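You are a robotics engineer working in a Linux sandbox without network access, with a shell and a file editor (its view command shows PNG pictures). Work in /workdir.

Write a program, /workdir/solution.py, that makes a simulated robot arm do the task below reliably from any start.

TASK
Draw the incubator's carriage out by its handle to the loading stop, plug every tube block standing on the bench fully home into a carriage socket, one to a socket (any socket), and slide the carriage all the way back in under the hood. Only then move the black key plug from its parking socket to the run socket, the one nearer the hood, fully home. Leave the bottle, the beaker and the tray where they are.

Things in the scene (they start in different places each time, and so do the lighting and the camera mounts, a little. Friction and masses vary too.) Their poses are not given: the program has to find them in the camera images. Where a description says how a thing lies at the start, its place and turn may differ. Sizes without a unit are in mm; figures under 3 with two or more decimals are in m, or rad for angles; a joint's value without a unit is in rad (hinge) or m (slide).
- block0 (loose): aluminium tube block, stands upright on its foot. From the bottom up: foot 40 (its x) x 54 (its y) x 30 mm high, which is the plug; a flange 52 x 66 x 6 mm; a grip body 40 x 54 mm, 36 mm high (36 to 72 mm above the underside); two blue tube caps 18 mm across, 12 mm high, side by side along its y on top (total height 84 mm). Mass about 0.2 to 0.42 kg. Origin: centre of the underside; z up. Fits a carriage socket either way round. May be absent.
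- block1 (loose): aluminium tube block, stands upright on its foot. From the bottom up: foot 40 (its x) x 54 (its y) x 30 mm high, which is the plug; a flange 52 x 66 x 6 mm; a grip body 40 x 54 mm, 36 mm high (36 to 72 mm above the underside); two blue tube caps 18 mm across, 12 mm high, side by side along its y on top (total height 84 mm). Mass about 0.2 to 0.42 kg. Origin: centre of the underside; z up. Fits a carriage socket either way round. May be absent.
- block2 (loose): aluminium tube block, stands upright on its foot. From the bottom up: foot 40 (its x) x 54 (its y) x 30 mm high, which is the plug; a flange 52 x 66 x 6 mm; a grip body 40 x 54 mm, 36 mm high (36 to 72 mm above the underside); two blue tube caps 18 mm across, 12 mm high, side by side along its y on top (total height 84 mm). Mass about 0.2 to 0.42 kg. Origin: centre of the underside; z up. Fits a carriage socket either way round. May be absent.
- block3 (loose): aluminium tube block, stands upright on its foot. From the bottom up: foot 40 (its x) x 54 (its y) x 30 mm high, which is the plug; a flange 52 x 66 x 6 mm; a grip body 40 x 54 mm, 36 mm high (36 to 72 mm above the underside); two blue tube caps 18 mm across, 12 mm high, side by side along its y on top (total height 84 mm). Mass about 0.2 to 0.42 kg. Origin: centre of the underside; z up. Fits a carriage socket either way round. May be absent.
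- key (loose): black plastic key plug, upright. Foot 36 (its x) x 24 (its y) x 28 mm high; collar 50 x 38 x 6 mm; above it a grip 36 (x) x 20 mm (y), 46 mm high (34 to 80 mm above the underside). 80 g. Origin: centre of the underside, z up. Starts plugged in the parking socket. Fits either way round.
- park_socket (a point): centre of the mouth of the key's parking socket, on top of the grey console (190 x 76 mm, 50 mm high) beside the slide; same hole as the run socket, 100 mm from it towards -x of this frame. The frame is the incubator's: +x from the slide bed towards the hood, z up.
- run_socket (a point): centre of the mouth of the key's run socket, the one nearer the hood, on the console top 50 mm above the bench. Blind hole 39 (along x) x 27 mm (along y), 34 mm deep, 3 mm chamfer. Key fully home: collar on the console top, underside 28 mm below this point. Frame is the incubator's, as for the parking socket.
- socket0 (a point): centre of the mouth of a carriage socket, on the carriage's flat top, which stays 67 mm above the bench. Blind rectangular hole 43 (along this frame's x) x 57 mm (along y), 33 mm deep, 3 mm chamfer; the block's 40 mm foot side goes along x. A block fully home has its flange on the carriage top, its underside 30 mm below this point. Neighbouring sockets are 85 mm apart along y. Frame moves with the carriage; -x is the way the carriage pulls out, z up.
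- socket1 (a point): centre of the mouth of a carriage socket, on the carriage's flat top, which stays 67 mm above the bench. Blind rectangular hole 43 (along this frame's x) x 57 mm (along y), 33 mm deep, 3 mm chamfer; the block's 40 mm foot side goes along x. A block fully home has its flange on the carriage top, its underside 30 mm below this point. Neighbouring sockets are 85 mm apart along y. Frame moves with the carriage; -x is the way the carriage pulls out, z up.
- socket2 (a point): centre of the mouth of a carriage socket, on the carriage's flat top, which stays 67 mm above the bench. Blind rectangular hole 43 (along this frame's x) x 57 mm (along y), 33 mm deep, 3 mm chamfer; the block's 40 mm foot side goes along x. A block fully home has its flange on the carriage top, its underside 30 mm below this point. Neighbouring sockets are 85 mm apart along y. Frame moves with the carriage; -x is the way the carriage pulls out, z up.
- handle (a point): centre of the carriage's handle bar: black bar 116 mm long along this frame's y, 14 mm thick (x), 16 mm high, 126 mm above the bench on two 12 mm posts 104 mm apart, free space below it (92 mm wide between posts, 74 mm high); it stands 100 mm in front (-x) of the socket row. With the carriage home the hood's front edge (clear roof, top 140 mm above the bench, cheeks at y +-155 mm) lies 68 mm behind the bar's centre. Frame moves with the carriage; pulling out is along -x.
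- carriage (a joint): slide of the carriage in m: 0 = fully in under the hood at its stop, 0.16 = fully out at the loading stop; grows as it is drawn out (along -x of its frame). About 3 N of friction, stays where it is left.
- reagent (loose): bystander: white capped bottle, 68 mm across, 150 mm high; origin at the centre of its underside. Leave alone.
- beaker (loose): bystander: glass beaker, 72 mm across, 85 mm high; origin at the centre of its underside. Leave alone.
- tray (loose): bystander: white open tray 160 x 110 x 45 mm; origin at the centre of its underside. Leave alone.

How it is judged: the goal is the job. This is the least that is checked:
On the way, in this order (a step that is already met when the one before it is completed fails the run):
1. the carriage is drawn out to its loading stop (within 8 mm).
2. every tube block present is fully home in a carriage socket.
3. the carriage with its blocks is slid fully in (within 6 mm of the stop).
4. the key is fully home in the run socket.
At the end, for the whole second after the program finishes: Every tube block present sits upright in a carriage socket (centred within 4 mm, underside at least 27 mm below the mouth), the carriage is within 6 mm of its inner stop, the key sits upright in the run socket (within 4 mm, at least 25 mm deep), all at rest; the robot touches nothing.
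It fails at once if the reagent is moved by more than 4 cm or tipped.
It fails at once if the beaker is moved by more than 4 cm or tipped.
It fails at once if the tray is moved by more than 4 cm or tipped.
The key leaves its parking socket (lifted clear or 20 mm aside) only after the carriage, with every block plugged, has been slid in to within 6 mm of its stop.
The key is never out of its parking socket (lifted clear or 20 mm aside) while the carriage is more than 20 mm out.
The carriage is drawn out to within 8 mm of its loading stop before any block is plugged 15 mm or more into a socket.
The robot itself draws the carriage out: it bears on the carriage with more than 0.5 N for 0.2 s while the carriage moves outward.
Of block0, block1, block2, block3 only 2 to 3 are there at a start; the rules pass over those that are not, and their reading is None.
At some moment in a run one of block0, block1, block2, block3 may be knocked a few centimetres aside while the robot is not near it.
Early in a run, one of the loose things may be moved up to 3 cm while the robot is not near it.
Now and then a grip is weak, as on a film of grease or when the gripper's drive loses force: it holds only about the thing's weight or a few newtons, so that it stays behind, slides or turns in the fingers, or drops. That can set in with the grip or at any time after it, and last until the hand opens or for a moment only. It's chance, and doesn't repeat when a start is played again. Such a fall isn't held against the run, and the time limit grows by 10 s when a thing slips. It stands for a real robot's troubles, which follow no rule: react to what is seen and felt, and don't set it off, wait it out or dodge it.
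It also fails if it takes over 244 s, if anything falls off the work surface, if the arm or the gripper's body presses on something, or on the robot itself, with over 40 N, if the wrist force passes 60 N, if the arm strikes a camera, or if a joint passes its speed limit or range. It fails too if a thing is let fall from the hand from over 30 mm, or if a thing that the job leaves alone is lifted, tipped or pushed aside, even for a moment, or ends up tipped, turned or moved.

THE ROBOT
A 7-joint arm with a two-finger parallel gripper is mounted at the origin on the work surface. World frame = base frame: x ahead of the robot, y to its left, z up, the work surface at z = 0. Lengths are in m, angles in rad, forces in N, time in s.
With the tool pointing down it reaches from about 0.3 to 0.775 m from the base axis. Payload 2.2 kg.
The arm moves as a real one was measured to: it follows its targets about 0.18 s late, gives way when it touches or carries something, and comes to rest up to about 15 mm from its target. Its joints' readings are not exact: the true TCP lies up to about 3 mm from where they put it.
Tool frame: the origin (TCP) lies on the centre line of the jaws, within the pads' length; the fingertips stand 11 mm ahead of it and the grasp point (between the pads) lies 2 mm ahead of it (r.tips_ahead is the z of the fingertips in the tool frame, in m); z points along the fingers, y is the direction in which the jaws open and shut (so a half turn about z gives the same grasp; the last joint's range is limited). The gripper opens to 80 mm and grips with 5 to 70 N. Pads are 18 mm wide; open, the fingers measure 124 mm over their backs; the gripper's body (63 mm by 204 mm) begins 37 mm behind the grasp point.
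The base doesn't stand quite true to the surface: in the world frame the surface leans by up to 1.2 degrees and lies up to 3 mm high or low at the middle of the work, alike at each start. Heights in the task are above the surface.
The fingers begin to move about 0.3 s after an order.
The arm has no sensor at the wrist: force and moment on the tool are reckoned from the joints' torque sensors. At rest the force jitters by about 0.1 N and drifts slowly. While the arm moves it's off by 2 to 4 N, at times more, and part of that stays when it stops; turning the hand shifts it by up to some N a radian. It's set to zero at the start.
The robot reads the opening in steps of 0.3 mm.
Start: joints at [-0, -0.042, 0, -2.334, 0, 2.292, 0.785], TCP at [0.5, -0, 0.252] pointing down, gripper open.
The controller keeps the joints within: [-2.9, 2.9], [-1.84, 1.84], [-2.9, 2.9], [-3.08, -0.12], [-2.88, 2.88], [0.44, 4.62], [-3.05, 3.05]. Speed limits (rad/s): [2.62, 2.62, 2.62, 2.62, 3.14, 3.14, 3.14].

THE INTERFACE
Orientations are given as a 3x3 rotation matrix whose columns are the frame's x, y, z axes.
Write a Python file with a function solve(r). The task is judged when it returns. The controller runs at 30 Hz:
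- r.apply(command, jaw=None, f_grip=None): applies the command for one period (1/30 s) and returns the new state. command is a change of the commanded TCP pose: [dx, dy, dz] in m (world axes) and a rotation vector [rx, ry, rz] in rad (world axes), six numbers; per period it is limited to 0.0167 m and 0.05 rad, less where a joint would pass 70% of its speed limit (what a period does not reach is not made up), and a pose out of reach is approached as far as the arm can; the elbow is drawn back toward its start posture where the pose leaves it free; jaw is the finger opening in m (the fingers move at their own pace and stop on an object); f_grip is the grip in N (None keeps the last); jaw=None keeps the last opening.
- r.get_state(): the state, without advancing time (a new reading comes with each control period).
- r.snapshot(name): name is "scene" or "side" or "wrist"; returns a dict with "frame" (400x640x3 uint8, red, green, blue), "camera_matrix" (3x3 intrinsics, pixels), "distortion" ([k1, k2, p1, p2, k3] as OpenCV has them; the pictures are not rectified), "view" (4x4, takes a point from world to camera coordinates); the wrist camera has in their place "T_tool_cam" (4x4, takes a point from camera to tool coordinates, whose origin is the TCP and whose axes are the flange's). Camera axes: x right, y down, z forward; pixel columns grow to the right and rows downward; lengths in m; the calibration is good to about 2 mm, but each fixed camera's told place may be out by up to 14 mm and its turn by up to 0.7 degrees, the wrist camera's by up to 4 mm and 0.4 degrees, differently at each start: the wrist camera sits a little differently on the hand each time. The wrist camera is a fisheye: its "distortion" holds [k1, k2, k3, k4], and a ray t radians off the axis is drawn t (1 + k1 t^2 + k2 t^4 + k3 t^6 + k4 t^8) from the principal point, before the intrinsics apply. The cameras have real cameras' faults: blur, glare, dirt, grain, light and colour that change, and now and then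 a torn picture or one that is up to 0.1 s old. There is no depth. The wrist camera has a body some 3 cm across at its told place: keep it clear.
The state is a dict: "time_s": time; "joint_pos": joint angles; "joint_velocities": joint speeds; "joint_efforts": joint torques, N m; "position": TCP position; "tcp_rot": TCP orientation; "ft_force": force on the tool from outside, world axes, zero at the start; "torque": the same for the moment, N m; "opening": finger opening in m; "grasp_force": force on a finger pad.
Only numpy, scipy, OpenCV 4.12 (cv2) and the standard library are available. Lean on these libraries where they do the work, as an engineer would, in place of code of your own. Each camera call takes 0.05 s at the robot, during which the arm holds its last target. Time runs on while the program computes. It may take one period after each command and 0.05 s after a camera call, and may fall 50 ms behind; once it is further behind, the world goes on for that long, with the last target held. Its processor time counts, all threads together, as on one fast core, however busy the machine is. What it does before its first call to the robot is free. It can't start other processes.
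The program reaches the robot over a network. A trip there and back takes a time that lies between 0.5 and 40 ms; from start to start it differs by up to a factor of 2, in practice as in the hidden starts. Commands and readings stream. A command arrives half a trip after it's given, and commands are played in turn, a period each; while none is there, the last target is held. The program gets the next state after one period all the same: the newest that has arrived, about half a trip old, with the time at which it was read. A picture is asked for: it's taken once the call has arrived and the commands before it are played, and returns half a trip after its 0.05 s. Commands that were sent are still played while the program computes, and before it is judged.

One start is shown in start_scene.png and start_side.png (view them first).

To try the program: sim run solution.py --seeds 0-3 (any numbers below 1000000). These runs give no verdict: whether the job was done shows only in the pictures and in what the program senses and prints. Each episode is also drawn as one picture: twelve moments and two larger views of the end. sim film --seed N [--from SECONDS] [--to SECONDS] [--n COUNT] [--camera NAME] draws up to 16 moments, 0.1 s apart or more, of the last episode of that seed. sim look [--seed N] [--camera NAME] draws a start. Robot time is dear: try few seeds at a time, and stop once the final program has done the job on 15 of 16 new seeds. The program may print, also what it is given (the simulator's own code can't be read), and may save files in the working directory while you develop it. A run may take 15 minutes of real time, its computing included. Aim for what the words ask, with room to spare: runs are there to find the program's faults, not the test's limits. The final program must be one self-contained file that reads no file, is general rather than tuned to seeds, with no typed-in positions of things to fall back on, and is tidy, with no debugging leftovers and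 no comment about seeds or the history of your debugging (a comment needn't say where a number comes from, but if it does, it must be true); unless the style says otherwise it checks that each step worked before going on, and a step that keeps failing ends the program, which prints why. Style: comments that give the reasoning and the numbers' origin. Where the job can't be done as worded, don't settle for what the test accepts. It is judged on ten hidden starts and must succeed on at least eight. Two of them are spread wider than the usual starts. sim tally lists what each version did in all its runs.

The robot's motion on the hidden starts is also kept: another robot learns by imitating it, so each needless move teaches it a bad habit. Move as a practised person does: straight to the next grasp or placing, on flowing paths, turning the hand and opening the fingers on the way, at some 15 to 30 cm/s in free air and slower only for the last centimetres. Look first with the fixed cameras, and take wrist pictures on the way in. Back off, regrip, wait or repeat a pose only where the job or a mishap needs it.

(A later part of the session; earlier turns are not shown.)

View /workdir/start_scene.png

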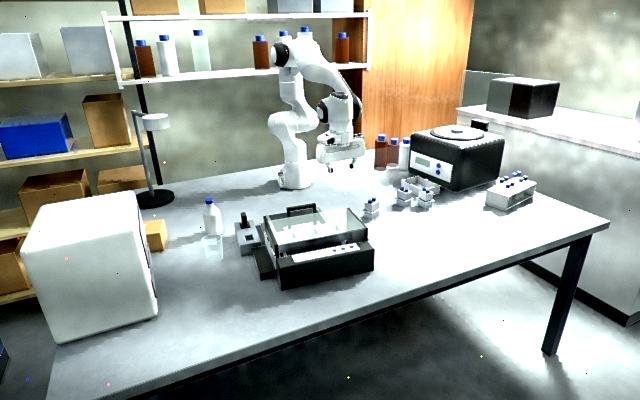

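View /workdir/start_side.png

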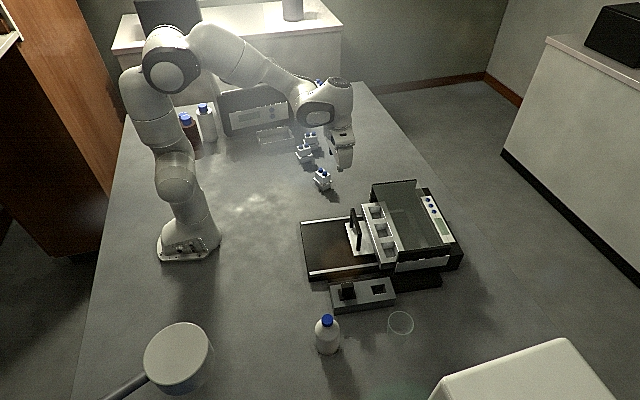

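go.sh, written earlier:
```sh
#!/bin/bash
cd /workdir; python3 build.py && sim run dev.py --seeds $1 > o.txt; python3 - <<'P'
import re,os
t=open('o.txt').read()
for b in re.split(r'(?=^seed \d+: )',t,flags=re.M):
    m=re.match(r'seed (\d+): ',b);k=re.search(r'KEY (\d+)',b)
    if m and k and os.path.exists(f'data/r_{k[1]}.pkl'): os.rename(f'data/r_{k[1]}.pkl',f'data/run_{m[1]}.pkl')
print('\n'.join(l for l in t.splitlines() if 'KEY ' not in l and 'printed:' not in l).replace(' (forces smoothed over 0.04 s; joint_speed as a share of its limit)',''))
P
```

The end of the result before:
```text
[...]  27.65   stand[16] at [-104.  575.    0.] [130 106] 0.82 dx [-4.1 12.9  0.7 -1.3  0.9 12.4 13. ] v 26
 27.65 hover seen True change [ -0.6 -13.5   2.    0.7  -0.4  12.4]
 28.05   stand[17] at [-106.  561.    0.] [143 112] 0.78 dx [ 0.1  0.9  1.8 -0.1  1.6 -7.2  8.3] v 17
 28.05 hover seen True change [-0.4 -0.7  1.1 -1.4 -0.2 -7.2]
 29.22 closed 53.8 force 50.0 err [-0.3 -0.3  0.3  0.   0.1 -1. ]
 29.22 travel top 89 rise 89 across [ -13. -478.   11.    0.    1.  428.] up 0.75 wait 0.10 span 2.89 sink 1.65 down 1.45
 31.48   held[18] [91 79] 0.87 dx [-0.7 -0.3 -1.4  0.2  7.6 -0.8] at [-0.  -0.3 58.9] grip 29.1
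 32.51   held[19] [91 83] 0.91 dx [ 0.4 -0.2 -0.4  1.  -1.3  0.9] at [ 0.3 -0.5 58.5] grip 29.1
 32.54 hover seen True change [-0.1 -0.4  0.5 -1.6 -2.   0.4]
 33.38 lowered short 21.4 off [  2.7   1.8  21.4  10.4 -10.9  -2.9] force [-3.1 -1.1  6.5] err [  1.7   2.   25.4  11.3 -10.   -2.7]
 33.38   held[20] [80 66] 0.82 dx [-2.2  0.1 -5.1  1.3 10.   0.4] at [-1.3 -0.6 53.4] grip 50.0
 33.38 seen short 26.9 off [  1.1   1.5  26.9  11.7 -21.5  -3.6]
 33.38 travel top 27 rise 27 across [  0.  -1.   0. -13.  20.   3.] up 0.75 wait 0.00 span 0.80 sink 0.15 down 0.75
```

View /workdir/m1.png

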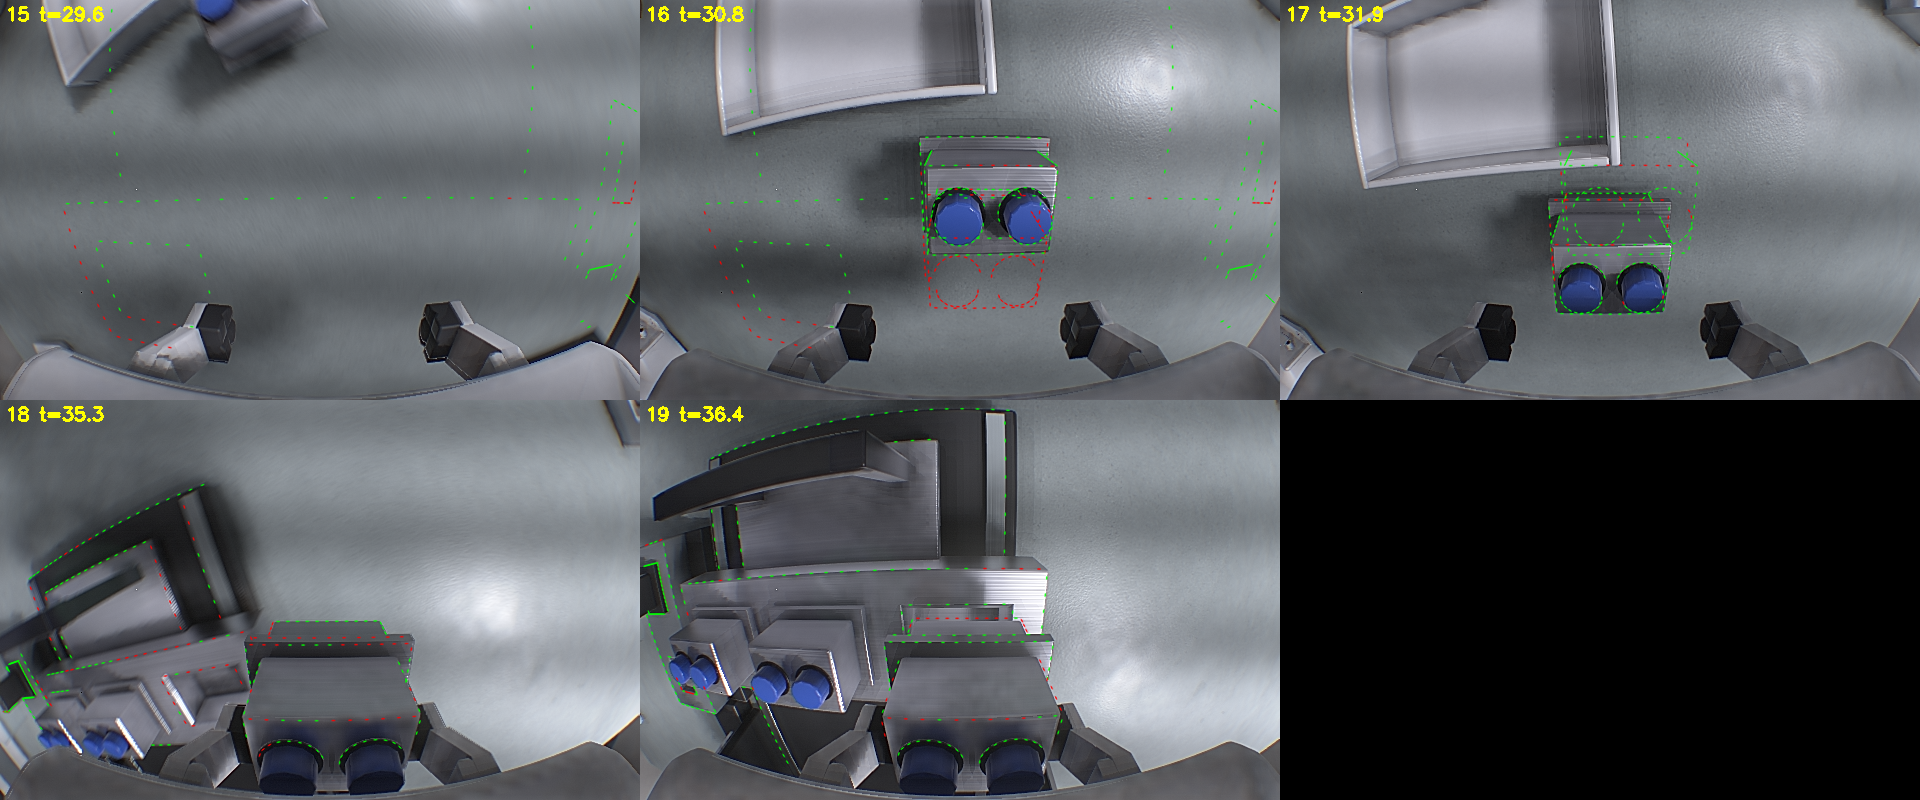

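```bash
cd /workdir; wc -l part_*.py solution.py; cat part_job.py
```

```bash
cd /workdir; cat part_scene.py
```

```bash
cd /workdir; cat part_head.py part_arm.py; cat build.py go.sh ed.py
```

```bash
cd /workdir; cat part_vis.py part_model.py
```

```bash
cd /workdir; cat part_find.py; sim tally
```

```text
   216 part_arm.py
   115 part_find.py
    51 part_head.py
   559 part_job.py
   118 part_model.py
   389 part_scene.py
   252 part_vis.py
  1682 solution.py
  3382 total


# ---------------------------------------------------------------- the job

class Grasp:
    """A way to hold a thing: the tool's pose in the thing's frame, and the width between the pads."""

    def __init__(self, quarter_turns, height, sizes, pitch=0.0):
        # The grasp point lies 2 mm ahead of the TCP.
        self.pose = (frame((0, 0, height), (0, 0, quarter_turns * np.pi / 2)) @ DOWN
                     @ frame(rotvec=(0, pitch, 0)) @ frame((0, 0, -2 * MM)))
        self.crosswise = quarter_turns % 2 == 1  # the jaws shut along the thing's x
        self.width = sizes[0 if self.crosswise else 1]
        self.wide = min(self.width + 24 * MM, 80 * MM)  # opening on the way in
        self.loose = self.width + 10 * MM               # opening to let go among neighbours


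# Along its length a block is held 14 mm below its top, which leaves 11 mm between the caps and
# the gripper's body.  Held crosswise, the body ends up over the handle and must be higher.
BLOCK_GRASPS = [Grasp(k, 0.065 if k % 2 else 0.058, (0.040, 0.054)) for k in range(4)]
KEY_GRASPS = [Grasp(k, 0.066, (0.036, 0.020)) for k in range(4)]
HANDLE_GRASPS = [Grasp(k, -2 * MM, (0.014, None)) for k in (1, 3)]
# A thing on its side is taken with the hand slanting by 45 degrees; a quarter turn about the
# jaws' axis then stands it up, with the hand slanting as much the other way.
SLANTING_GRASPS = {BLOCK: [Grasp(k, 0.060, (0.040, 0.054), -np.pi / 4) for k in range(4)],
                   KEY: [Grasp(k, 0.064, (0.036, 0.020), -np.pi / 4) for k in range(4)]}
GRIP = {BLOCK: 50, KEY: 30}          # N
WEIGHT = {BLOCK: 3.0, KEY: 0.8}      # N; a block's is the middle of its range
FALLEN = 0.6    # rad of lean past which a thing is stood up before it is taken from above
CREEP = 0.014   # the slow stretch of an approach, on which its last picture is taken
TRIES = 4


class Job:
    """The steps of the task.  Poses in here are in the incubator's frame, whose z is the
    bench's true upright."""

    def __init__(self, robot):
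        self.arm = Arm(robot)
        self.scene = Scene(self.arm)
        self.camera_at = np.zeros(3)

    def run(self):
        self.survey()
        self.slide_carriage(STROKE)
        self.load_blocks()
        self.slide_carriage(0.0)
        self.move_key()

    # ---- getting about

    @property
    def up(self):
        return self.scene.incubator[:3, 2]

    @property
    def here(self):
        return np.linalg.inv(self.scene.incubator) @ self.arm.pose

    def coordinates(self, T, above=0.0):
        return tool_coordinates(self.scene.incubator @ frame((0, 0, above)) @ T)

    def outline(self, opening):
        """Points on the hand, the wrist camera and whatever is held, in the tool frame."""
        hand, held = hand_shape(opening), self.scene.held
        hand.box(*(span(40, c / MM) for c in self.camera_at))  # the camera's 3 cm and a margin
        points = face_points(hand, [1])
        return np.vstack([points, moved(held.pose, face_points(held.shape, [0, 1]))]) if held else points

    def tightness(self, T, opening, wanted, without=None):
        """How much of the wanted clearance the hand lacks at a pose, as a share of it."""
        return max(0, 1 - clearance(moved(T, self.outline(opening)), self.scene.obstacles(without)) / wanted)

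    def turn_cost(self, *poses):
        """The turning that a run of poses takes from here; prohibitive near the last joint's limit."""
        world = [self.scene.incubator @ T for T in poses]
        turns = np.diff([self.arm.goal[5]] + [tool_coordinates(T)[5] for T in world])
        return np.abs(turns).sum() + 100 * (max(abs(last_joint(T)) for T in world) > 2.75)

    def travel(self, T, above, least_lift=0.0):
        """Lay strokes up, across and down to `above` over a pose, overlapping as far as the
        things in the way allow.  Returns when the stroke across starts and how long it takes."""
        arm, scene = self.arm, self.scene
        start, change = arm.goal, self.coordinates(T, above) - arm.goal
        rise = change[:3] @ self.up
        across = change - np.r_[rise * self.up, 0, 0, 0]
        span_time = max(stroke_time(np.linalg.norm(across[:3]), SPEED, 0.8),
                        stroke_time(np.linalg.norm(across[3:5]) + abs(across[5]), TURN_SPEED))
        size = np.linalg.norm(across[:3]) + 0.1 * np.linalg.norm(across[3:])

        # The height needed at moments of the way across, but for its first and last 2 mm.
        times = np.linspace(0, span_time, 33)
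        times = times[np.minimum(ease(times / span_time), 1 - ease(times / span_time)) * size > 2 * MM]
        need = np.zeros(0)
        if len(times):
            points = self.outline(max(arm.jaw or 0, arm.state["opening"]))
            to_incubator = np.linalg.inv(scene.incubator)
            swept = np.array([moved(to_incubator @ tool_pose(start + across * s), points)
                              for s in ease(times / span_time)])
            # A held block gets more room below: it may slide down in the fingers.
            below = 0.02 if scene.held and scene.held.shape is BLOCK else 0.012
            need = lift_needed(swept, [*scene.obstacles(), (BENCH, np.eye(4))], 0.010, below)
            if least_lift:
                need[0] = max(need[0], least_lift)
        top = max(need.max(initial=-1) + 4 * MM, rise, 0)
        up_time = stroke_time(top, RISE_SPEED, 0.75)
        down_time = stroke_time(top - rise, RISE_SPEED, max(0.75, span_time / 2))
        delays = np.arange(0, up_time + span_time + 0.2, 0.05)
        wait = next(d for d in delays if (top * ease((times + d) / up_time) >= need).all())
        sink = next(d for d in delays if d + down_time >= wait + span_time + 0.1
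                    and (top * ease((times + wait) / up_time)
                         - (top - rise) * ease((times + wait - d) / down_time) >= need).all())
        arm.stroke(self.up * top, up_time)
        arm.stroke(across, span_time, wait)
        arm.stroke(self.up * (rise - top), down_time, sink)
        say(f'travel top {top*1e3:.0f} rise {rise*1e3:.0f} across {np.round(across*1e3)} up {up_time:.2f} wait {wait:.2f} span {span_time:.2f} sink {sink:.2f} down {down_time:.2f}')  #DEV
        return wait, span_time

    def approach(self, goal, above, look, opening=None, least_lift=0.0):
        """Come to `above` over goal(), which each look() on the way makes more exact.

        Tells whether the last picture confirmed the goal; if so the hand is still creeping
        down on return.  The fingers go to `opening` once they are clear of the last thing.
        """
        arm = self.arm
        wait, span_time = self.travel(goal(), above + CREEP, least_lift)
        arm.stroke(-self.up * CREEP, 1.0, arm.time_left - 0.45)
        began = arm.clock
        arm.run(wait)
        if opening:
            arm.jaw = opening
        if span_time > 1.2:
            arm.run(began + wait + 0.7 * span_time - arm.clock)
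            look()
            change = self.coordinates(goal(), above) - arm.goal
            if abs(change[5]) > 1.0:
                arm.halt()  # the thing has been spun round: the grasp needs new thought
                return False
            arm.steer(change, least=max(arm.time_left - 0.7, 0.4))
        for _ in range(3):
            arm.run(5, until=lambda: arm.time_left < 0.5 and arm.speed < 0.05)
            seen = look()
            change = self.coordinates(goal(), above) - arm.goal
            say(f'hover seen {seen} change {np.round(change*1e3,1)}')  #DEV
            if abs(change[5]) > 1.0 or np.linalg.norm(change[:3]) > 0.02:
                return False
            if seen:
                # A small correction is done by the time that the hand has come down.
                duration = arm.steer(change)
                if np.linalg.norm(change[:3]) + 0.05 * np.linalg.norm(change[3:]) < 9 * MM:
                    return True
                arm.run(duration)
        return False

    def lower(self, distance, speed, done=lambda: False):
        """Go down the last stretch; stops early and tells False if something is in the way."""
        arm = self.arm
        arm.stroke(-self.up * distance, stroke_time(distance, speed, 0.5))
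        before = arm.force

        def blocked():
            # The force reading is noisy in motion, so it counts only if the hand lags too.
            behind = -arm.error[:3] @ self.up
            return behind > 14 * MM or (behind > 4 * MM and (arm.force - before) @ self.up > 12)

        arm.run(arm.time_left + 0.1, until=lambda: done() or blocked())
        return not blocked()

    def close_on(self, grasp, above, force):
        """From the end of an approach: go down, grip, and tell whether the width is right."""
        arm = self.arm
        bottom = arm.goal[:3] - self.up * above
        # The fingers take 0.3 s to start, so they are ordered shut before the hand is down.
        if not self.lower(above, 0.10, done=lambda: (arm.pose[:3, 3] - bottom) @ self.up < 0.014):
            arm.yield_to_contact()
            return False
        arm.jaw, arm.grip = 0.0, force
        arm.run(0.45)
        arm.firm = GUIDED
        arm.run(1.2, until=lambda: arm.state["opening"] < grasp.width + 1.5 * MM)
        arm.run(0.25, until=lambda: arm.state["grasp_force"] > 0.6 * force)
        say(f'closed {arm.state["opening"]*1e3:.1f} force {arm.state["grasp_force"]:.1f} err {np.round((tool_coordinates(arm.pose)-arm.goal)*1e3,1)}')  #DEV
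        return abs(arm.state["opening"] - grasp.width) < 3 * MM

    def let_go(self, opening):
        arm = self.arm
        arm.least_opening, self.scene.held = None, None
        arm.jaw, enough = opening, min(arm.state["opening"] + 2 * MM, opening - MM)
        arm.run(1.0, until=lambda: arm.state["opening"] > enough)
        arm.firm, arm.load = FREE, np.zeros(3)

    def look_at(self, at, turn=0.0):
        """Bring the wrist camera to rest well above a point of the bench, and take a picture."""
        # The camera looks down from 80 mm beside the fingers, tilted 21 degrees towards them.
        yaw = heading(self.here) + turn
        yaw += np.pi * (self.turn_cost(frame((*at[:2], 0), (0, 0, yaw)) @ DOWN) > 100)
        self.travel(frame((*at[:2], 0.19), (0, 0, yaw)) @ frame((-0.035, 0, 0)) @ DOWN, 0.0)
        self.arm.jaw = 0.08
        self.arm.run(self.arm.time_left + 0.1)
        view = View(self.arm)
        self.scene.update_incubator(view)
        return view

    # ---- taking and putting

    def take(self, thing, grasp, look):
        """Approach a thing and grip it; tells whether it is now held."""
        arm, scene = self.arm, self.scene
        above = 0.040  # the fingertips are still over the thing's top at the last picture
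        if not self.approach(lambda: thing.pose @ grasp.pose, above, look, grasp.wide):
            return False
        if self.tightness(thing.pose @ grasp.pose, grasp.wide, 0.01, thing) > 1.3:
            return False  # it has been knocked to where this grasp would strike something
        if not self.close_on(grasp, above, GRIP[thing.shape]):
            self.let_go(grasp.wide)
            return False
        # The jaws centre it and square it up; along the pads it stays where it stood.
        stood = np.linalg.inv(self.here) @ thing.pose
        thing.pose = np.linalg.inv(grasp.pose)
        thing.pose[[0, 2], 3] = stood[[0, 2], 3]
        scene.held = thing
        arm.least_opening, arm.firm = grasp.width - 4 * MM, FREE
        arm.load = np.array([0, 0, -WEIGHT[thing.shape]])
        return True

    def plug(self, home, depth):
        """Carry the held thing to home() and put it in; tells whether it went fully home."""
        arm, scene = self.arm, self.scene
        thing = scene.held

        def look():
            view = View(arm)
            held = scene.update_held(view)
            return scene.update_incubator(view) and held

        def goal():
            return home() @ np.linalg.inv(thing.pose)

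        def short():
            return (self.here @ thing.pose)[2, 3] - home()[2, 3]

        def entered():
            return short() < depth - 4 * MM  # past the 3 mm chamfer

        def seated():
            return short() < 2 * MM and arm.speed < 0.005 and -arm.error[:3] @ self.up > 1.5 * MM

        above = depth + 0.009
        for attempt in range(TRIES):
            # Straight up until the fingertips would be clear of a thing that stayed behind.
            lined_up = self.approach(goal, above, look, least_lift=0.036 * (attempt == 0))
            off = self.coordinates(goal(), above) - arm.goal
            if not lined_up and (attempt == 0 or np.linalg.norm(off[:3]) > 3 * MM):
                continue  # if the pictures stay unclear, later attempts go by touch
            # The foot has 1.5 mm of play and slides poorly on the chamfer, so the hand goes
            # into the mouth slowly, and still corrects sideways while it bears on the rim.
            arm.stroke(-self.up * 0.020, 1.15)
            arm.run(0.4)
            arm.firm = RESTING
            if not arm.run(1.5, until=entered):
                say(f'rim short {short()*1e3:.1f} off {np.round(between(home(), self.here @ thing.pose)*1e3,1)} force {np.round(arm.force,1)}')  #DEV
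                arm.yield_to_contact()
                arm.firm = FREE
                continue
            arm.firm = GUIDED
            way = above - 0.020
            for push in range(3):
                # Aim 4 mm past home, so that it bears down lightly.
                self.lower(way + 4 * MM, 0.07, done=seated)
                arm.run(0.3, until=lambda: arm.speed < 0.005)
                say(f'lowered short {short()*1e3:.1f} off {np.round(between(home(), self.here @ thing.pose)*1e3,1)} force {np.round(arm.force,1)} err {np.round((tool_coordinates(arm.pose)-arm.goal)*1e3,1)}')  #DEV
                arm.yield_to_contact()
                look()  # it may have slid up in the fingers and not down into the hole
                way = short()
                say(f'seen short {way*1e3:.1f} off {np.round(between(home(), self.here @ thing.pose)*1e3,1)}')  #DEV
                if way < 2.5 * MM:
                    return True
                if way > depth - 0.006:
                    break
                if push and way < 0.008:
                    return True  # it won't go deeper: it has slid down in the fingers unseen
            arm.firm = FREE
        return False

    def set_down(self, place):
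        """Stand the held thing at a pose by touch, since it may hang lower than is known."""
        arm, thing = self.arm, self.scene.held
        self.travel(place @ np.linalg.inv(thing.pose), 0.02)
        arm.run(arm.time_left)
        arm.firm = RESTING
        self.lower(0.065, 0.05, done=lambda: -arm.error[:3] @ self.up > 7 * MM and arm.speed < 0.005)
        arm.yield_to_contact()
        thing.pose = place
        self.let_go(min(arm.state["opening"] + 0.03, 0.08))
        arm.run(0.2)

    def after_slip(self, thing, origin):
        """Stop, and free the hand without letting anything fall.  Returns where to look."""
        arm = self.arm
        last_at = moved(self.here @ thing.pose, (0, 0, 0.04))
        print(f"the {'key' if thing.shape is KEY else 'block'} slipped")
        arm.firm = FREE
        arm.halt()
        arm.run(1.0, until=lambda: arm.state["opening"] < 0.01)
        if arm.state["opening"] > 0.01 and (self.here @ thing.pose)[2, 3] > origin[2, 3] + 0.045:
            # The pads have caught it by its caps, some 30 mm lower: back to where it stood.
            thing.pose = thing.pose @ frame((0, 0, -0.03))
            self.set_down(origin)
            return origin[:3, 3]
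        self.let_go(0.08)
        return last_at

    def stand_up(self, thing):
        """Take a thing that lies on its side and stand it on the bench; tells whether it went."""
        arm, scene = self.arm, self.scene
        grasp = min(SLANTING_GRASPS[thing.shape], key=lambda g: (thing.pose @ g.pose)[2, 2])
        lying = thing.pose
        if self.turn_cost(lying @ grasp.pose) > 100:
            return False
        # The nearest spot and turn that leave room for the thing and the slanting hand.
        spots = [frame((lying[0, 3] + dx, lying[1, 3] + dy, 0), (0, 0, turn))
                 for dx, dy in itertools.product((0, -0.08, 0.08, -0.16), (0, -0.08, 0.08, 0.16, -0.16))
                 for turn in np.radians(np.arange(0, 360, 45))]
        others = scene.obstacles(without=thing)
        spots = [T for T in spots if 0.38 < np.linalg.norm((scene.incubator @ T)[:2, 3]) < 0.62
                 and abs((scene.incubator @ T)[1, 3]) < 0.36 and clearance([moved(T, (0, 0, 0.02))], others) > 0.07]
        if not spots:
            return False
        place = min(spots, key=lambda T: self.turn_cost(lying @ grasp.pose, T @ grasp.pose)
                    + 10 * np.linalg.norm(T[:2, 3] - lying[:2, 3])
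                    + 6 * self.tightness(T @ grasp.pose, grasp.wide, 0.03, thing))
        say(f'stand up from {np.round(lying[:3,3]*1e3)} axis {np.round(lying[:3,2]*100)} to {np.round(place[:3,3]*1e3)}')  #DEV
        if not self.take(thing, grasp, lambda: scene.refit(View(arm), thing) > FOUND):
            return False
        self.set_down(place)
        return True

    # ---- the steps

    def survey(self):
        arm, scene = self.arm, self.scene
        for _ in range(TRIES):
            side, view = arm.snapshot("side"), View(arm)
            self.camera_at = view.pic.told[:3, 3]
            if scene.find_incubator(view, side):
                scene.update_blocks(view)
                scene.search_blocks(view)
                arm.step()  # brings the arm's clock up to date after the computing
                return
        raise Failure("the incubator is not to be seen")

    def slide_carriage(self, stop):
        """Take the handle and slide the carriage against one of its stops."""
        arm, scene = self.arm, self.scene

        def handle():
            return frame(HANDLE - (scene.slide, 0, 0))

        def look():
            view = View(arm)
            agrees = scene.update_incubator(view)
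            if stop:
                scene.update_blocks(view)
            return agrees

        for _ in range(TRIES):
            grasp = min(HANDLE_GRASPS, key=lambda g: self.turn_cost(handle() @ g.pose))
            if not self.approach(lambda: handle() @ grasp.pose, 0.03, look, opening=0.044):
                continue
            at_stop = self.close_on(grasp, 0.03, 30) and any(self.shove(stop) for _ in range(3))
            self.let_go(max(0.044, arm.state["opening"] + 0.01))
            if at_stop:
                return
        raise Failure(f"the carriage does not go to its stop: it is {scene.slide / MM:.0f} mm out")

    def shove(self, stop):
        """Slide the gripped handle towards a stop; tells whether the stop was felt and seen."""
        arm, scene = self.arm, self.scene
        outward = -scene.incubator[:3, 0]
        ahead = outward if stop else -outward
        way, start = abs(stop - scene.slide), arm.pose[:3, 3]

        def behind():
            return arm.error[:3] @ ahead

        def stalled():
            return behind() > 0.02 or (behind() > 4 * MM and arm.speed < 0.004 and arm.time_left < 0.6)

        # Most of the way at speed, and gently into the stop.  The arm gives way by 2 mm per N,
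        # so a target 8 mm beyond the stop presses lightly.  The slide's friction is 3 N.
        quick = max(way - 0.014, 0)
        arm.firm, arm.load = FREE, -3.0 * ahead
        arm.stroke(ahead * quick, stroke_time(quick, 0.2, 0.4))
        arm.stroke(ahead * (way - quick + 0.008), 1.2, arm.time_left - 0.6)
        arm.run(arm.time_left - 0.5, until=stalled)
        arm.firm = GUIDED
        felt = arm.run(arm.time_left + 0.3, until=stalled) or behind() > 2.5 * MM
        say(f'slid {(arm.pose[:3, 3] - start) @ outward*1e3:.1f} of {way*1e3:.1f} felt {felt} behind {behind()*1e3:.1f} open {arm.state["opening"]*1e3:.1f}')  #DEV
        scene.carriage_moved((arm.pose[:3, 3] - start) @ outward)
        arm.yield_to_contact()
        arm.load = np.zeros(3)
        seen = scene.update_incubator(View(arm)) or scene.update_incubator(View(arm))
        return felt and seen and abs(scene.slide - stop) < 3 * MM

    def choose_block(self):
        """The block, grasp, socket and way round that take least turning and leave most room."""
        scene = self.scene
        free = [s for s in range(len(SOCKET_Y)) if s not in scene.plugged]
        # The far socket comes first, so that no block is carried over another; the middle one
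        # is left out if it can be, which gives the fingers room.
        side = np.sign(np.mean([b.pose[1, 3] for b in scene.loose]))
        spare = len(scene.loose) < len(free)
        free.sort(key=lambda s: (spare and s == 1, side * SOCKET_Y[s]))
        options = []
        for grasp in BLOCK_GRASPS:
            placings = []
            for (rank, socket), turn in itertools.product(enumerate(free[:2]), HALF_TURNS):
                T = scene.block_home(socket) @ turn @ grasp.pose
                placings.append((2 * rank + 6 * self.tightness(T, grasp.loose, 4 * MM), T, socket, turn))
            for block in scene.loose:
                P = block.pose @ grasp.pose
                # Costs are in radians of turning.  The crosswise hold is shallow, and near
                # blocks would stand in the way of far ones.
                cost = (6 * self.tightness(P, grasp.wide, 10 * MM, block) + 2 * grasp.crosswise + 20 * abs(P[2, 1])
                        + 5 * np.linalg.norm(block.pose[:2, 3] - (-STROKE, 0)))
                options += [(cost + more + self.turn_cost(P, T), block, grasp, socket, turn)
                            for more, T, socket, turn in placings]
        best = min(options, key=lambda o: o[0])
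        say(f'choose cost {best[0]:.2f} blk {np.round(best[1].pose[:3,3]*1e3)} lean {best[1].lean:.2f} of {len(scene.loose)} grasp {BLOCK_GRASPS.index(best[2])} socket {best[3]}')  #DEV
        return best[1:]

    def find_block(self, at, turns=(0, np.pi / 2, np.pi / 2)):
        """Go and look for a block near a point, from other sides if need be."""
        scene = self.scene
        count = len(scene.loose)
        for turn in turns:
            view = self.look_at(at, turn)
            scene.update_blocks(view)
            if len(scene.loose) == count:
                scene.search_blocks(view, fallen=True)
            if len(scene.loose) > count:
                break
        found = len(scene.loose) > count
        for socket, block in itertools.product(range(len(SOCKET_Y)), scene.loose[count:]):
            # A block that slipped over its socket has often dropped right in.
            if block.lean < 0.06 and np.abs(between(scene.block_home(socket), block.pose)[:3]).max() < 3.5 * MM:
                scene.loose.remove(block)
                scene.plugged.add(socket)
        return found

    def load_block(self):
        """Plug one block, or deal with what stops that; tells whether it is plugged."""
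        arm, scene = self.arm, self.scene
        block, grasp, socket, turn = self.choose_block()
        origin, sightings = block.pose, []

        def look():
            view = View(arm)
            scene.update_incubator(view)
            sightings.append(block in scene.update_blocks(view, wanted=block))
            return sightings[-1]

        try:
            if block.lean > FALLEN:
                self.stand_up(block)
                at = moved(block.pose, (0, 0, 0.04))
            elif not self.take(block, grasp, look):
                if sightings[-1]:
                    return False
                at = origin[:3, 3]
            else:
                origin = self.here @ block.pose
                if self.plug(lambda: scene.block_home(socket) @ turn, 0.030):
                    scene.loose.remove(block)
                    scene.plugged.add(socket)
                    self.let_go(grasp.loose)
                    return True
                self.set_down(origin)  # a fresh grip may do better
                at = origin[:3, 3]
        except Slipped:
            at = self.after_slip(block, origin)
        scene.loose.remove(block)
        if not self.find_block(at):
            raise Failure("a block is lost")
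        return False

    def leftovers(self):
        """Where the fixed cameras see what may be another block.  Grain can look like a cap,
        more so in the side camera, but not twice in the same place."""
        lasting = []
        for name, least in (("scene", 0.14), ("side", 0.2)):
            spots = self.scene.blue_spots(self.arm.snapshot(name), least)
            again = self.scene.blue_spots(self.arm.snapshot(name), least) if spots else []
            lasting += [a for a in spots if any(np.linalg.norm(a - b) < 0.02 for b in again)]
        return lasting

    def load_blocks(self):
        scene, failures, searched = self.scene, 0, []
        while len(scene.plugged) < len(SOCKET_Y):
            if scene.loose:
                failures = 0 if self.load_block() else failures + 1
                if failures > TRIES + 1:
                    raise Failure("a block cannot be brought into a socket")
                continue
            spots = [a for a in self.leftovers() if all(np.linalg.norm(a - b) > 0.1 for b in searched)]
            if not spots:
                break
            searched.append(spots[0])
            self.find_block(spots[0], turns=(0,))
        if len(scene.plugged) < 2:
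            raise Failure("there are at least two blocks, but no more can be found")

    def move_key(self):
        arm, scene = self.arm, self.scene
        key = scene.key
        scene.find_bottle(arm.snapshot("side"))

        def look():
            view = View(arm)
            return scene.update_incubator(view) and (scene.key_in(PARK_X) or scene.refit(view, key) > FOUND)

        for _ in range(TRIES + 2):
            # Of the two ways round, the one nearer to how the key now stands.
            turn = HALF_TURNS[int(key.pose[0, 0] < 0)]
            origin, home = key.pose, scene.key_home(RUN_X) @ turn
            grasp = min(KEY_GRASPS, key=lambda g: self.turn_cost(origin @ g.pose, home @ g.pose) + 6 * max(
                self.tightness(T @ g.pose, g.wide, 0.012, key) for T in (origin, home)))
            say(f'key grasp {KEY_GRASPS.index(grasp)} bottles {[np.round(T[:2,3]*1e3) for T in scene.bottles]}')  #DEV
            try:
                if key.lean > FALLEN:
                    self.stand_up(key)
                elif self.take(key, grasp, look):
                    if self.plug(lambda: home, 0.028):
                        self.let_go(grasp.wide)
                        key.pose = home
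                        arm.stroke(self.up * 0.06, 0.8)
                        arm.run(0.85)
                        view = View(arm)
                        scene.update_incubator(view)
                        if scene.refit(view, key) > FOUND and scene.key_in(RUN_X, 3 * MM):
                            return
                    else:
                        self.set_down(origin)  # a fresh grip may do better
                at = key.pose[:3, 3]
            except Slipped:
                at = self.after_slip(key, origin)
            if not any(scene.search_key(self.look_at(at, turn), at) for turn in (0, np.pi / 2, -np.pi)):
                raise Failure("the key is lost")
            if scene.key_in(RUN_X, 3 * MM):
                return
        raise Failure("the key does not go into the run socket")


def solve(r):
    try:
        Job(r).run()
        print("done: blocks plugged, carriage in, key in the run socket")
    except Failure as failure:
        print("stopped:", failure)
```

```text


# ---------------------------------------------------------------- what is where

class Thing:
    """A block or the key.  Its pose is kept in the incubator's frame, or in the tool's while
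    it is held."""

    def __init__(self, shape, pose):
        self.shape, self.pose = shape, pose

    @property
    def lean(self):
        return np.arccos(np.clip(self.pose[2, 2], -1, 1))

    def move_to(self, pose):
        """It looks the same after a half turn; keep the way round that a grasp was chosen for."""
        self.pose = pose @ HALF_TURNS[int(np.trace(pose[:3, :2].T @ self.pose[:3, :2]) < 0)]


def resting_poses(shape, floors):
    """Ways that a block or the key can rest on floors of given heights, at every 10 degrees."""
    corners = np.array([c for box in shape.boxes for c in itertools.product(*box.T)])
    # On its side it rests on the flange and on one end, which tips it about 10 degrees.
    tips = [(0, 0, 0)] + [np.multiply(axis, np.pi / 2 + tip) for axis in ((1, 0, 0), (0, 1, 0))
                          for tip in (-0.17, 0.17)]
    poses = []
    for floor, tip in itertools.product(floors, tips):
        T = frame(rotvec=tip)
        T[2, 3] = floor - moved(T, corners)[:, 2].min()
        poses += [frame(rotvec=(0, 0, turn)) @ T for turn in np.radians(np.arange(0, 360 if any(tip) else 180, 10))]
    return poses


class View:
    """A wrist picture with the tool's pose and velocity when it was taken."""

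    def __init__(self, arm):
        self.pic = arm.snapshot("wrist")
        self.tool, self.velocity = arm.pose_at(arm.state["time_s"] - PICTURE_AGE)
        self.opening = arm.state["opening"]
        self.timing = AGE_SPREAD  # doubt about the picture's age
        # From a fast hand the picture is smeared: good for what is there, not for exactly where.
        self.sharp = np.linalg.norm(self.velocity[:3]) + 0.15 * np.linalg.norm(self.velocity[3:]) < 0.12
        self.id = NSNAP[0] - 1  #DEV


def share_found(counts, least=30):
    """Share of the pieces of edge found; fewer than `least` in sight prove little."""
    looked_for, found = np.sum(counts, axis=0)
    return found / max(looked_for, least)


class Scene:
    """The estimate of the incubator and of the things around it."""

    def __init__(self, arm):
        self.arm = arm
        self.incubator, self.slide, self.mount = np.eye(4), 0.0, np.eye(4)
        # State of the filter: mount (shift, turn), incubator (shift, turn), slide.  The
        # mount's told pose is good to 4 mm and 0.4 degrees.
        self.cov = np.diag(np.r_[[2 * MM] * 3, [0.004] * 3, [4 * MM] * 3, [0.012] * 3, 3 * MM] ** 2)
        self.last_tool = arm.pose
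        self.loose = []         # blocks on the bench
        self.plugged = set()    # numbers of the sockets that hold a block
        self.key = Thing(KEY, self.key_home(PARK_X))
        self.held = None
        self.bottles = []

    @staticmethod
    def key_home(x):
        return frame((x, CONSOLE_Y, CONSOLE_TOP - 0.028))

    def key_in(self, x, within=0.1 * MM):
        return self.key is not self.held and np.abs(self.key.pose - self.key_home(x))[:3, 3].max() < within

    def block_home(self, socket):
        return frame((-self.slide, SOCKET_Y[socket], CARRIAGE_TOP - 0.030))

    def solids(self, without=None):
        """(shape, pose in the incubator's frame) of all that stands about."""
        things = [(BED, np.eye(4)), (CARRIAGE, frame((-self.slide, 0, 0)))]
        things += [(BLOCK, self.block_home(socket)) for socket in self.plugged]
        things += [(t.shape, t.pose) for t in (*self.loose, self.key) if t not in (without, self.held)]
        return things

    def obstacles(self, without=None):
        return [*self.solids(without), (HOOD, np.eye(4)), *((BOTTLE, T) for T in self.bottles)]

    def camera(self, view):
        return view.tool @ view.pic.told @ self.mount

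    def screens(self, view, things, hand=True):
        """Those things, and the hand with what it holds, in camera coordinates."""
        to_camera = np.linalg.inv(self.camera(view))
        screens = [(shape, to_camera @ self.incubator @ T) for shape, T in things]
        screens.append((hand_shape(view.opening, seen=True), to_camera @ view.tool))
        if self.held and hand:
            screens.append((self.held.shape, to_camera @ view.tool @ self.held.pose))
        return screens

    def fit(self, view, shapes, place, prior, screens):
        result = fit_edges(view.pic, shapes, place, prior, screens, self.arm.breathe)
        FITS.append((view.id, share_found(result[2]), {k: DBG.get(k) for k in ('uv', 'normal', 'found')}))  #DEV
        return result

    # ---- the incubator

    def fit_incubator(self, view, incubator, slide, cov):
        """Fit from a guess; returns the share of edges found and the state that goes with it."""
        parts = [(BED, np.eye(4))]
        for x in (PARK_X, RUN_X):
            if self.key_in(x, 3 * MM):
                parts.append((KEY, self.key.pose))
            else:
                parts.append((KEY_SOCKET, self.key_home(x)))

        def state(x):
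            return self.mount @ frame(x[:3], x[3:6]), shifted(incubator, x[6:12]), slide + x[12]

        def place(x):
            mount, base, out = state(x)
            camera = shifted(view.tool, view.velocity * x[13]) @ view.pic.told @ mount
            T = np.linalg.inv(camera) @ base
            return [T @ frame((-out, 0, 0))] + [T @ P for _, P in parts]

        # The last unknown is the picture's true age.
        prior = block_diag(cov, view.timing ** 2)
        blocks = [(shape, T) for shape, T in self.solids() if shape is BLOCK]
        x, posterior, counts = self.fit(view, [CARRIAGE] + [shape for shape, _ in parts], place, prior,
                                        self.screens(view, blocks))
        say(f'  inc[{view.id}] {counts.ravel()} dx {np.round(x[6:13]*1e3,1)} mount {np.round(between(np.eye(4),state(x)[0])*1e3,1)} age {x[13]*1e3:.0f} v {np.linalg.norm(view.velocity[:3])*1e3:.0f} q {(slide+x[12])*1e3:.1f}')  #DEV
        if share_found(counts) > 0.55 and counts[:, 0].sum() > 60:
            view.tool = shifted(view.tool, view.velocity * x[13])
            view.timing = np.sqrt(posterior[13, 13])
        return counts, (*state(x), posterior[:13, :13])

    def find_incubator(self, view, side):
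        """First sight: no pose is assumed but that the slide opens towards the robot's side."""
        camera = self.camera(view)
        to_camera, screens = np.linalg.inv(camera), self.screens(view, [])
        doubt = np.diag(np.array([6 * MM, 5 * MM, 4 * MM, 0.015, 0.015, 0.025]) ** 2)
        for guess in bed_guesses([(view.pic, camera, 0), (side, side.told, 0.024)])[:4]:
            # A shadow can pass for the bed's front edge, so the console and key have their say
            # about the place along the slide.
            beds = []
            for along in (0, 0.018, -0.018):
                T = guess @ frame((along, 0, 0))
                x, _, counts = self.fit(
                    view, [BED, KEY, KEY_SOCKET],
                    lambda x: [to_camera @ T @ frame(x[:3], x[3:]) @ P
                               for P in (np.eye(4), self.key.pose, self.key_home(RUN_X))], doubt, screens)
                beds.append((share_found(counts), T @ frame(x[:3], x[3:])))
                if beds[-1][0] > 0.85:
                    break
            bed = max(beds, key=lambda b: b[0])[1]
            counts, state = self.fit_incubator(view, bed, self.find_slide(view, bed), self.cov)
            if share_found(counts) > 0.7:
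                # The carriage may be nearly out of sight, so the next picture may overrule this.
                self.mount, self.incubator, self.slide, _ = state
                self.cov[6:, 6:] = np.diag(np.r_[[3 * MM] * 3, [0.007] * 3, 8 * MM] ** 2)
                return True
        return False

    def find_slide(self, view, incubator):
        """Try the carriage all along its travel."""
        T, screens = np.linalg.inv(self.camera(view)) @ incubator, self.screens(view, [])
        doubt = np.diag(np.array([12 * MM, MM, MM, 0.003, 0.003, 0.003]) ** 2)
        best = (0, self.slide)
        for out in sorted(np.linspace(0.01, STROKE - 0.01, 6), key=lambda out: abs(out - self.slide)):
            x, _, counts = self.fit(view, [CARRIAGE], lambda x: [T @ frame(x[:3] - (out, 0, 0), x[3:])],
                                    doubt, screens)
            if -0.008 < out - x[0] < STROKE + 0.008:
                best = max(best, (share_found(counts), out - x[0]))
            if best[0] > 0.85:
                break
        return best[1]

    def update_incubator(self, view):
        """Refine the estimate with a new picture; tells whether the picture agreed with it."""
        # The joint readings' error changes with the posture, and the incubator seems to move.
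        way = between(self.last_tool, view.tool)
        far = np.linalg.norm(way[:3]) + 0.15 * np.linalg.norm(way[3:])
        drift = np.r_[np.zeros(6), [0.3 * MM + 0.004 * far] * 3, [0.001 + 0.006 * far] * 3, 0.3 * MM]
        self.cov = self.cov + np.diag(drift ** 2)
        self.last_tool = view.tool
        counts, state = self.fit_incubator(view, self.incubator, self.slide, self.cov)
        if view.sharp and counts[0, 0] > 60 and share_found(counts[:1]) < FOUND:
            # The carriage is in sight but not where it was thought to be.
            loose = self.cov + np.diag(np.r_[np.zeros(12), 5 * MM] ** 2)
            again = self.fit_incubator(view, self.incubator, self.find_slide(view, self.incubator), loose)
            if share_found(again[0]) > share_found(counts) + 0.1:
                counts, state = again
        agrees = view.sharp and counts[:, 0].sum() > 60 and share_found(counts) > FOUND
        if agrees:
            self.mount, self.incubator, self.slide, self.cov = state
        return agrees

    def carriage_moved(self, by):
        self.slide = float(np.clip(self.slide + by, 0, STROKE))
        self.cov[12, 12] += (3 * MM) ** 2

    # ---- loose things

    def fit_standing(self, view, shape, pose, doubt, others, least=30):
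        """Refine the pose of a thing that is not in the hand; `doubt` is in its own frame."""
        mounted = view.pic.told @ self.mount

        def place(x):
            camera = shifted(view.tool, view.velocity * x[6]) @ mounted
            return [np.linalg.inv(camera) @ self.incubator @ pose @ frame(x[:3], x[3:6])]

        x, _, counts = self.fit(view, [shape], place, np.diag(np.r_[doubt, view.timing] ** 2),
                                self.screens(view, others))
        say(f'  stand[{view.id}] at {np.round(pose[:3,3]*1e3)} {counts.ravel()} {share_found(counts):.2f} dx {np.round(x*1e3,1)} v {np.linalg.norm(view.velocity[:3])*1e3:.0f}')  #DEV
        return share_found(counts, least), pose @ frame(x[:3], x[3:6])

    def refit(self, view, thing):
        """Look for a thing where it was last seen; returns the share of its edges found."""
        pose, doubt = thing.pose, [3 * MM, 3 * MM, 3 * MM, 0.03, 0.03, 0.04]
        if thing.lean < 0.05 and pose[2, 3] < 6 * MM:  # it stands on the bench, so it stands level
            pose, doubt = frame((*pose[:2, 3], 0), (0, 0, heading(pose))), ON_BENCH
        share, pose = self.fit_standing(view, thing.shape, pose, doubt, self.solids(without=thing))
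        if share > SURE and view.sharp:
            thing.pose = pose
        return share

    def free_bench(self, at):
        """Whether a point of the incubator's frame is on the bench that blocks may stand on."""
        fixed = [(shape, T) for shape, T in self.obstacles() if shape is not BLOCK]
        return in_workspace(moved(self.incubator, at)) and clearance([(*at[:2], 0.02)], fixed) > 0.015

    def update_blocks(self, view, wanted=None):
        """Find the blocks on the bench anew, since any may have been knocked.  Only the wanted
        one and those that are new or have moved are fitted.  Returns the blocks seen."""
        seen = [wanted] if wanted and view.sharp and self.refit(view, wanted) > SURE else []
        guesses = [np.linalg.inv(self.incubator) @ T for T in cap_pairs(view.pic, self.camera(view), self.incubator)]
        guesses = [T for T in guesses if self.free_bench(T[:3, 3])]
        # Pair guesses with known blocks so that the shifts are least; a knock is a few cm.
        gaps = np.array([[np.linalg.norm(T[:2, 3] - b.pose[:2, 3]) for b in self.loose] for T in guesses])
        gaps = np.minimum(gaps.reshape(len(guesses), len(self.loose)), 0.085)
        known = {i: j for i, j in zip(*linear_sum_assignment(gaps ** 2)) if gaps[i, j] < 0.085}
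        for i, guess in enumerate(guesses):
            block = self.loose[known[i]] if i in known else None
            if block in seen or (block and block is not wanted and gaps[i, known[i]] < 0.015):
                continue
            share, pose = self.fit_standing(view, BLOCK, guess, ON_BENCH[:5] + [0.12], self.solids(without=block))
            if share < (FOUND if block else SURE):
                continue
            if block is None:
                if clearance([moved(pose, (0, 0, 0.03))], self.solids()) > 0.015:
                    self.loose.append(Thing(BLOCK, pose))
            elif view.sharp or np.abs(between(block.pose, pose)[:2]).max() > 0.007 or abs(pose[:3, 0] @ block.pose[:3, 1]) > 0.1:
                block.move_to(pose)
                seen.append(block)
        return seen

    def search(self, view, shape, candidates, radius):
        """The best fit among candidate poses, each tried within `radius`: share and pose."""
        plane, others = np.linalg.inv(self.camera(view)) @ self.incubator, self.solids()
        fits = [self.fit_standing(view, shape, T, [2 * MM, 2 * MM, 3 * MM, 0.06, 0.06, 0.07], others, least=90)
                for T in search_edges(view.pic, shape, plane, candidates, radius, self.screens(view, others))
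                [:2 + len(candidates) // 50]]
        return max(fits, key=lambda f: f[0], default=(0, None))

    def search_blocks(self, view, fallen=False):
        """Look hard at every trace of blue that no known block explains.  Glare can bleach the
        caps so that they no longer look like a pair, and a fallen block may lie anyhow."""
        camera = np.linalg.inv(self.incubator) @ self.camera(view)
        eye, caps = camera[:3, 3], (0, 0, 0.079)
        upright = [T for T in resting_poses(BLOCK, [0]) if T[2, 2] > 0.99]
        for uv in sorted(blue_patches(view.pic, 0.08, 61, thinnest=3), key=len, reverse=True)[:12]:
            ray = view.pic.rays(uv.mean(0)) @ camera[:3, :3].T
            if len(uv) < 12 or self.sees_known_block(eye, ray[0], 0.008):
                continue
            candidates = []
            for T in resting_poses(BLOCK, FLOORS) if fallen else upright:
                # Put the caps on the ray; the pose is possible if its floor is really there.
                T = frame((on_plane(eye, ray, np.eye(4), moved(T, caps)[2])[0] - moved(T, caps))) @ T
                middle = moved(T, (0, 0, 0.036))
                if in_workspace(moved(self.incubator, middle)) and self.supports(T, middle):
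                    candidates.append(T)
            share, pose = self.search(view, BLOCK, candidates, 0.022)
            if share > SURE and clearance([moved(pose, (0, 0, 0.036))], self.solids()) > -0.005:
                self.loose.append(Thing(BLOCK, pose))

    def sees_known_block(self, eye, ray, slack):
        """Whether a line of sight passes within `slack` of a known block, which may mirror its caps."""
        blocks = [(shape, T) for shape, T in self.solids() if shape is BLOCK]
        heights = np.linspace(0, 0.15, 31)
        return clearance(eye + np.outer((heights - eye[2]) / min(ray[2], -1e-3), ray), blocks) < slack

    def supports(self, T, middle):
        """Whether something lies under a thing at a resting pose, and nothing fills its place."""
        fixed = [(BED, np.eye(4)), (CARRIAGE, frame((-self.slide, 0, 0)))]
        floor = T[2, 3] if T[2, 2] > 0.99 else middle[2] - 0.03
        return clearance([middle], fixed) > -0.005 and (floor < 0.012 or clearance([(*middle[:2], floor)], fixed) < 0.02)

    def search_key(self, view, near):
        """Find the key after it has slipped: in a socket, or else fallen somewhere near."""
        self.key.pose = frame((0, 0, -1))  # out of the way, so that it hides nothing
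        fits = [self.fit_standing(view, KEY, self.key_home(x) @ frame((0, 0, out)),
                                  [1.5 * MM, 1.5 * MM, 5 * MM, 0.05, 0.05, 0.03], self.solids())
                for x in (PARK_X, RUN_X) for out in (0, 0.012, 0.024)]
        if max(f[0] for f in fits) < 0.8:
            candidates = [frame((*near[:2] - moved(T, (0, 0, 0.04))[:2], 0)) @ T
                          for T in resting_poses(KEY, (0, CONSOLE_TOP))]
            fits.append(self.search(view, KEY, candidates, 0.09))
        share, pose = max(fits, key=lambda f: f[0])
        if share > SURE:
            self.key.pose = pose
        return share > SURE

    def update_held(self, view):
        """Measure how the held thing sits in the fingers; tells whether it was found there."""
        thing = self.held
        to_camera = np.linalg.inv(view.pic.told @ self.mount)
        screens = self.screens(view, self.solids(), hand=False)
        # Between flat pads a thing can slide along them and turn about the jaws' axis.
        doubt = np.diag(np.array([2 * MM, 1.2 * MM, 2.5 * MM, 0.007, 0.02, 0.01]) ** 2)
        tries = [(0, 0, doubt)] + [(slid, turned, doubt) for slid, turned in (
            (0.008, 0), (0.002, 0.08), (0.002, -0.08), (0.016, 0), (-0.008, 0), (0.024, 0))]
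        if thing.shape is KEY:
            # Black and glossy, it shows few edges, but it was taken from a known place.
            tries.insert(0, (0, 0, doubt / 25))
        best = (0, None)
        for slid, turned, doubt in tries:
            start = frame((0, 0, slid), (0, turned, 0)) @ thing.pose
            x, _, counts = self.fit(view, [thing.shape], lambda x: [to_camera @ frame(x[:3], x[3:]) @ start],
                                    doubt, screens)
            # Another way of sitting must fit clearly better than the last known one.
            if share_found(counts) > best[0] + 0.12:
                best = share_found(counts), frame(x[:3], x[3:]) @ start
            say(f'  held[{view.id}] {counts.ravel()} {share_found(counts):.2f} dx {np.round(x*1e3,1)} at {np.round((frame(x[:3], x[3:]) @ start)[:3,3]*1e3,1)} grip {self.arm.state["grasp_force"]:.1f}')  #DEV
            if best[0] > SURE:
                break
        if best[0] > FOUND:
            thing.pose = best[1]
        return best[0] > FOUND

    # ---- the fixed cameras

    def find_bottle(self, side):
        """The bottle's cap is a large and very blue patch, 140 mm up at its middle.  It matters
        only within the hand's length of the key."""
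        eye = side.told[:3, 3]
        for uv in blue_patches(side, 0.25, 25):
            at = on_plane(eye, side.rays(uv.mean(0)) @ side.told[:3, :3].T, self.incubator, 0.14)[0]
            across = np.sqrt(len(uv)) * np.linalg.norm(moved(self.incubator, at) - eye) / side.K[0, 0]
            T = frame((*at[:2], 0))
            if (0.022 < across < 0.06 and np.linalg.norm(at[:2] - (PARK_X, CONSOLE_Y)) < 0.3
                    and clearance([(*at[:2], 0.02)], self.obstacles()) > 0.015):
                self.bottles.append(T)

    def blue_spots(self, pic, least):
        """Places on the free bench where a fixed camera sees blue of the size of a block's caps."""
        camera = np.linalg.inv(self.incubator) @ pic.told
        eye, spots = camera[:3, 3], []
        for uv in blue_patches(pic, least, 11):
            ray = pic.rays(uv.mean(0)) @ camera[:3, :3].T
            at = on_plane(eye, ray, np.eye(4), 0.079)[0] * (1, 1, 0)
            across = np.sqrt(len(uv)) * np.linalg.norm(at - eye) / pic.K[0, 0]
            # The camera's told pose can put a line of sight 35 mm out.
            if 0.009 < across < 0.03 and self.free_bench(at) and not self.sees_known_block(eye, ray[0], 0.035):
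                say(f'spot {np.round(at*1e3)} across {across*1e3:.0f}')  #DEV
                spots.append(at)
        return spots


def clearance(points, obstacles):
    """Least distance from points to the boxes of (shape, pose) pairs."""
    least = np.inf
    for shape, T in obstacles:
        local = moved(np.linalg.inv(T), points)[:, None]
        outside = np.maximum(shape.boxes[:, 0] - local, local - shape.boxes[:, 1])
        distance = np.linalg.norm(np.maximum(outside, 0), axis=2) + np.minimum(outside.max(2), 0)
        least = min(least, distance.min())
    return least


def lift_needed(points, obstacles, beside, above):
    """How far each set of points (sets, points, 3) must rise to pass over the obstacles."""
    need = np.full(len(points), -np.inf)
    for shape, T in obstacles:
        for low, high in shape.boxes:
            local = moved(np.linalg.inv(T), points)
            over = ((local[..., :2] > low[:2] - beside) & (local[..., :2] < high[:2] + beside)).all(2)
            need = np.maximum(need, np.where(over, high[2] + above - local[..., 2], -np.inf).max(1))
    return need
```

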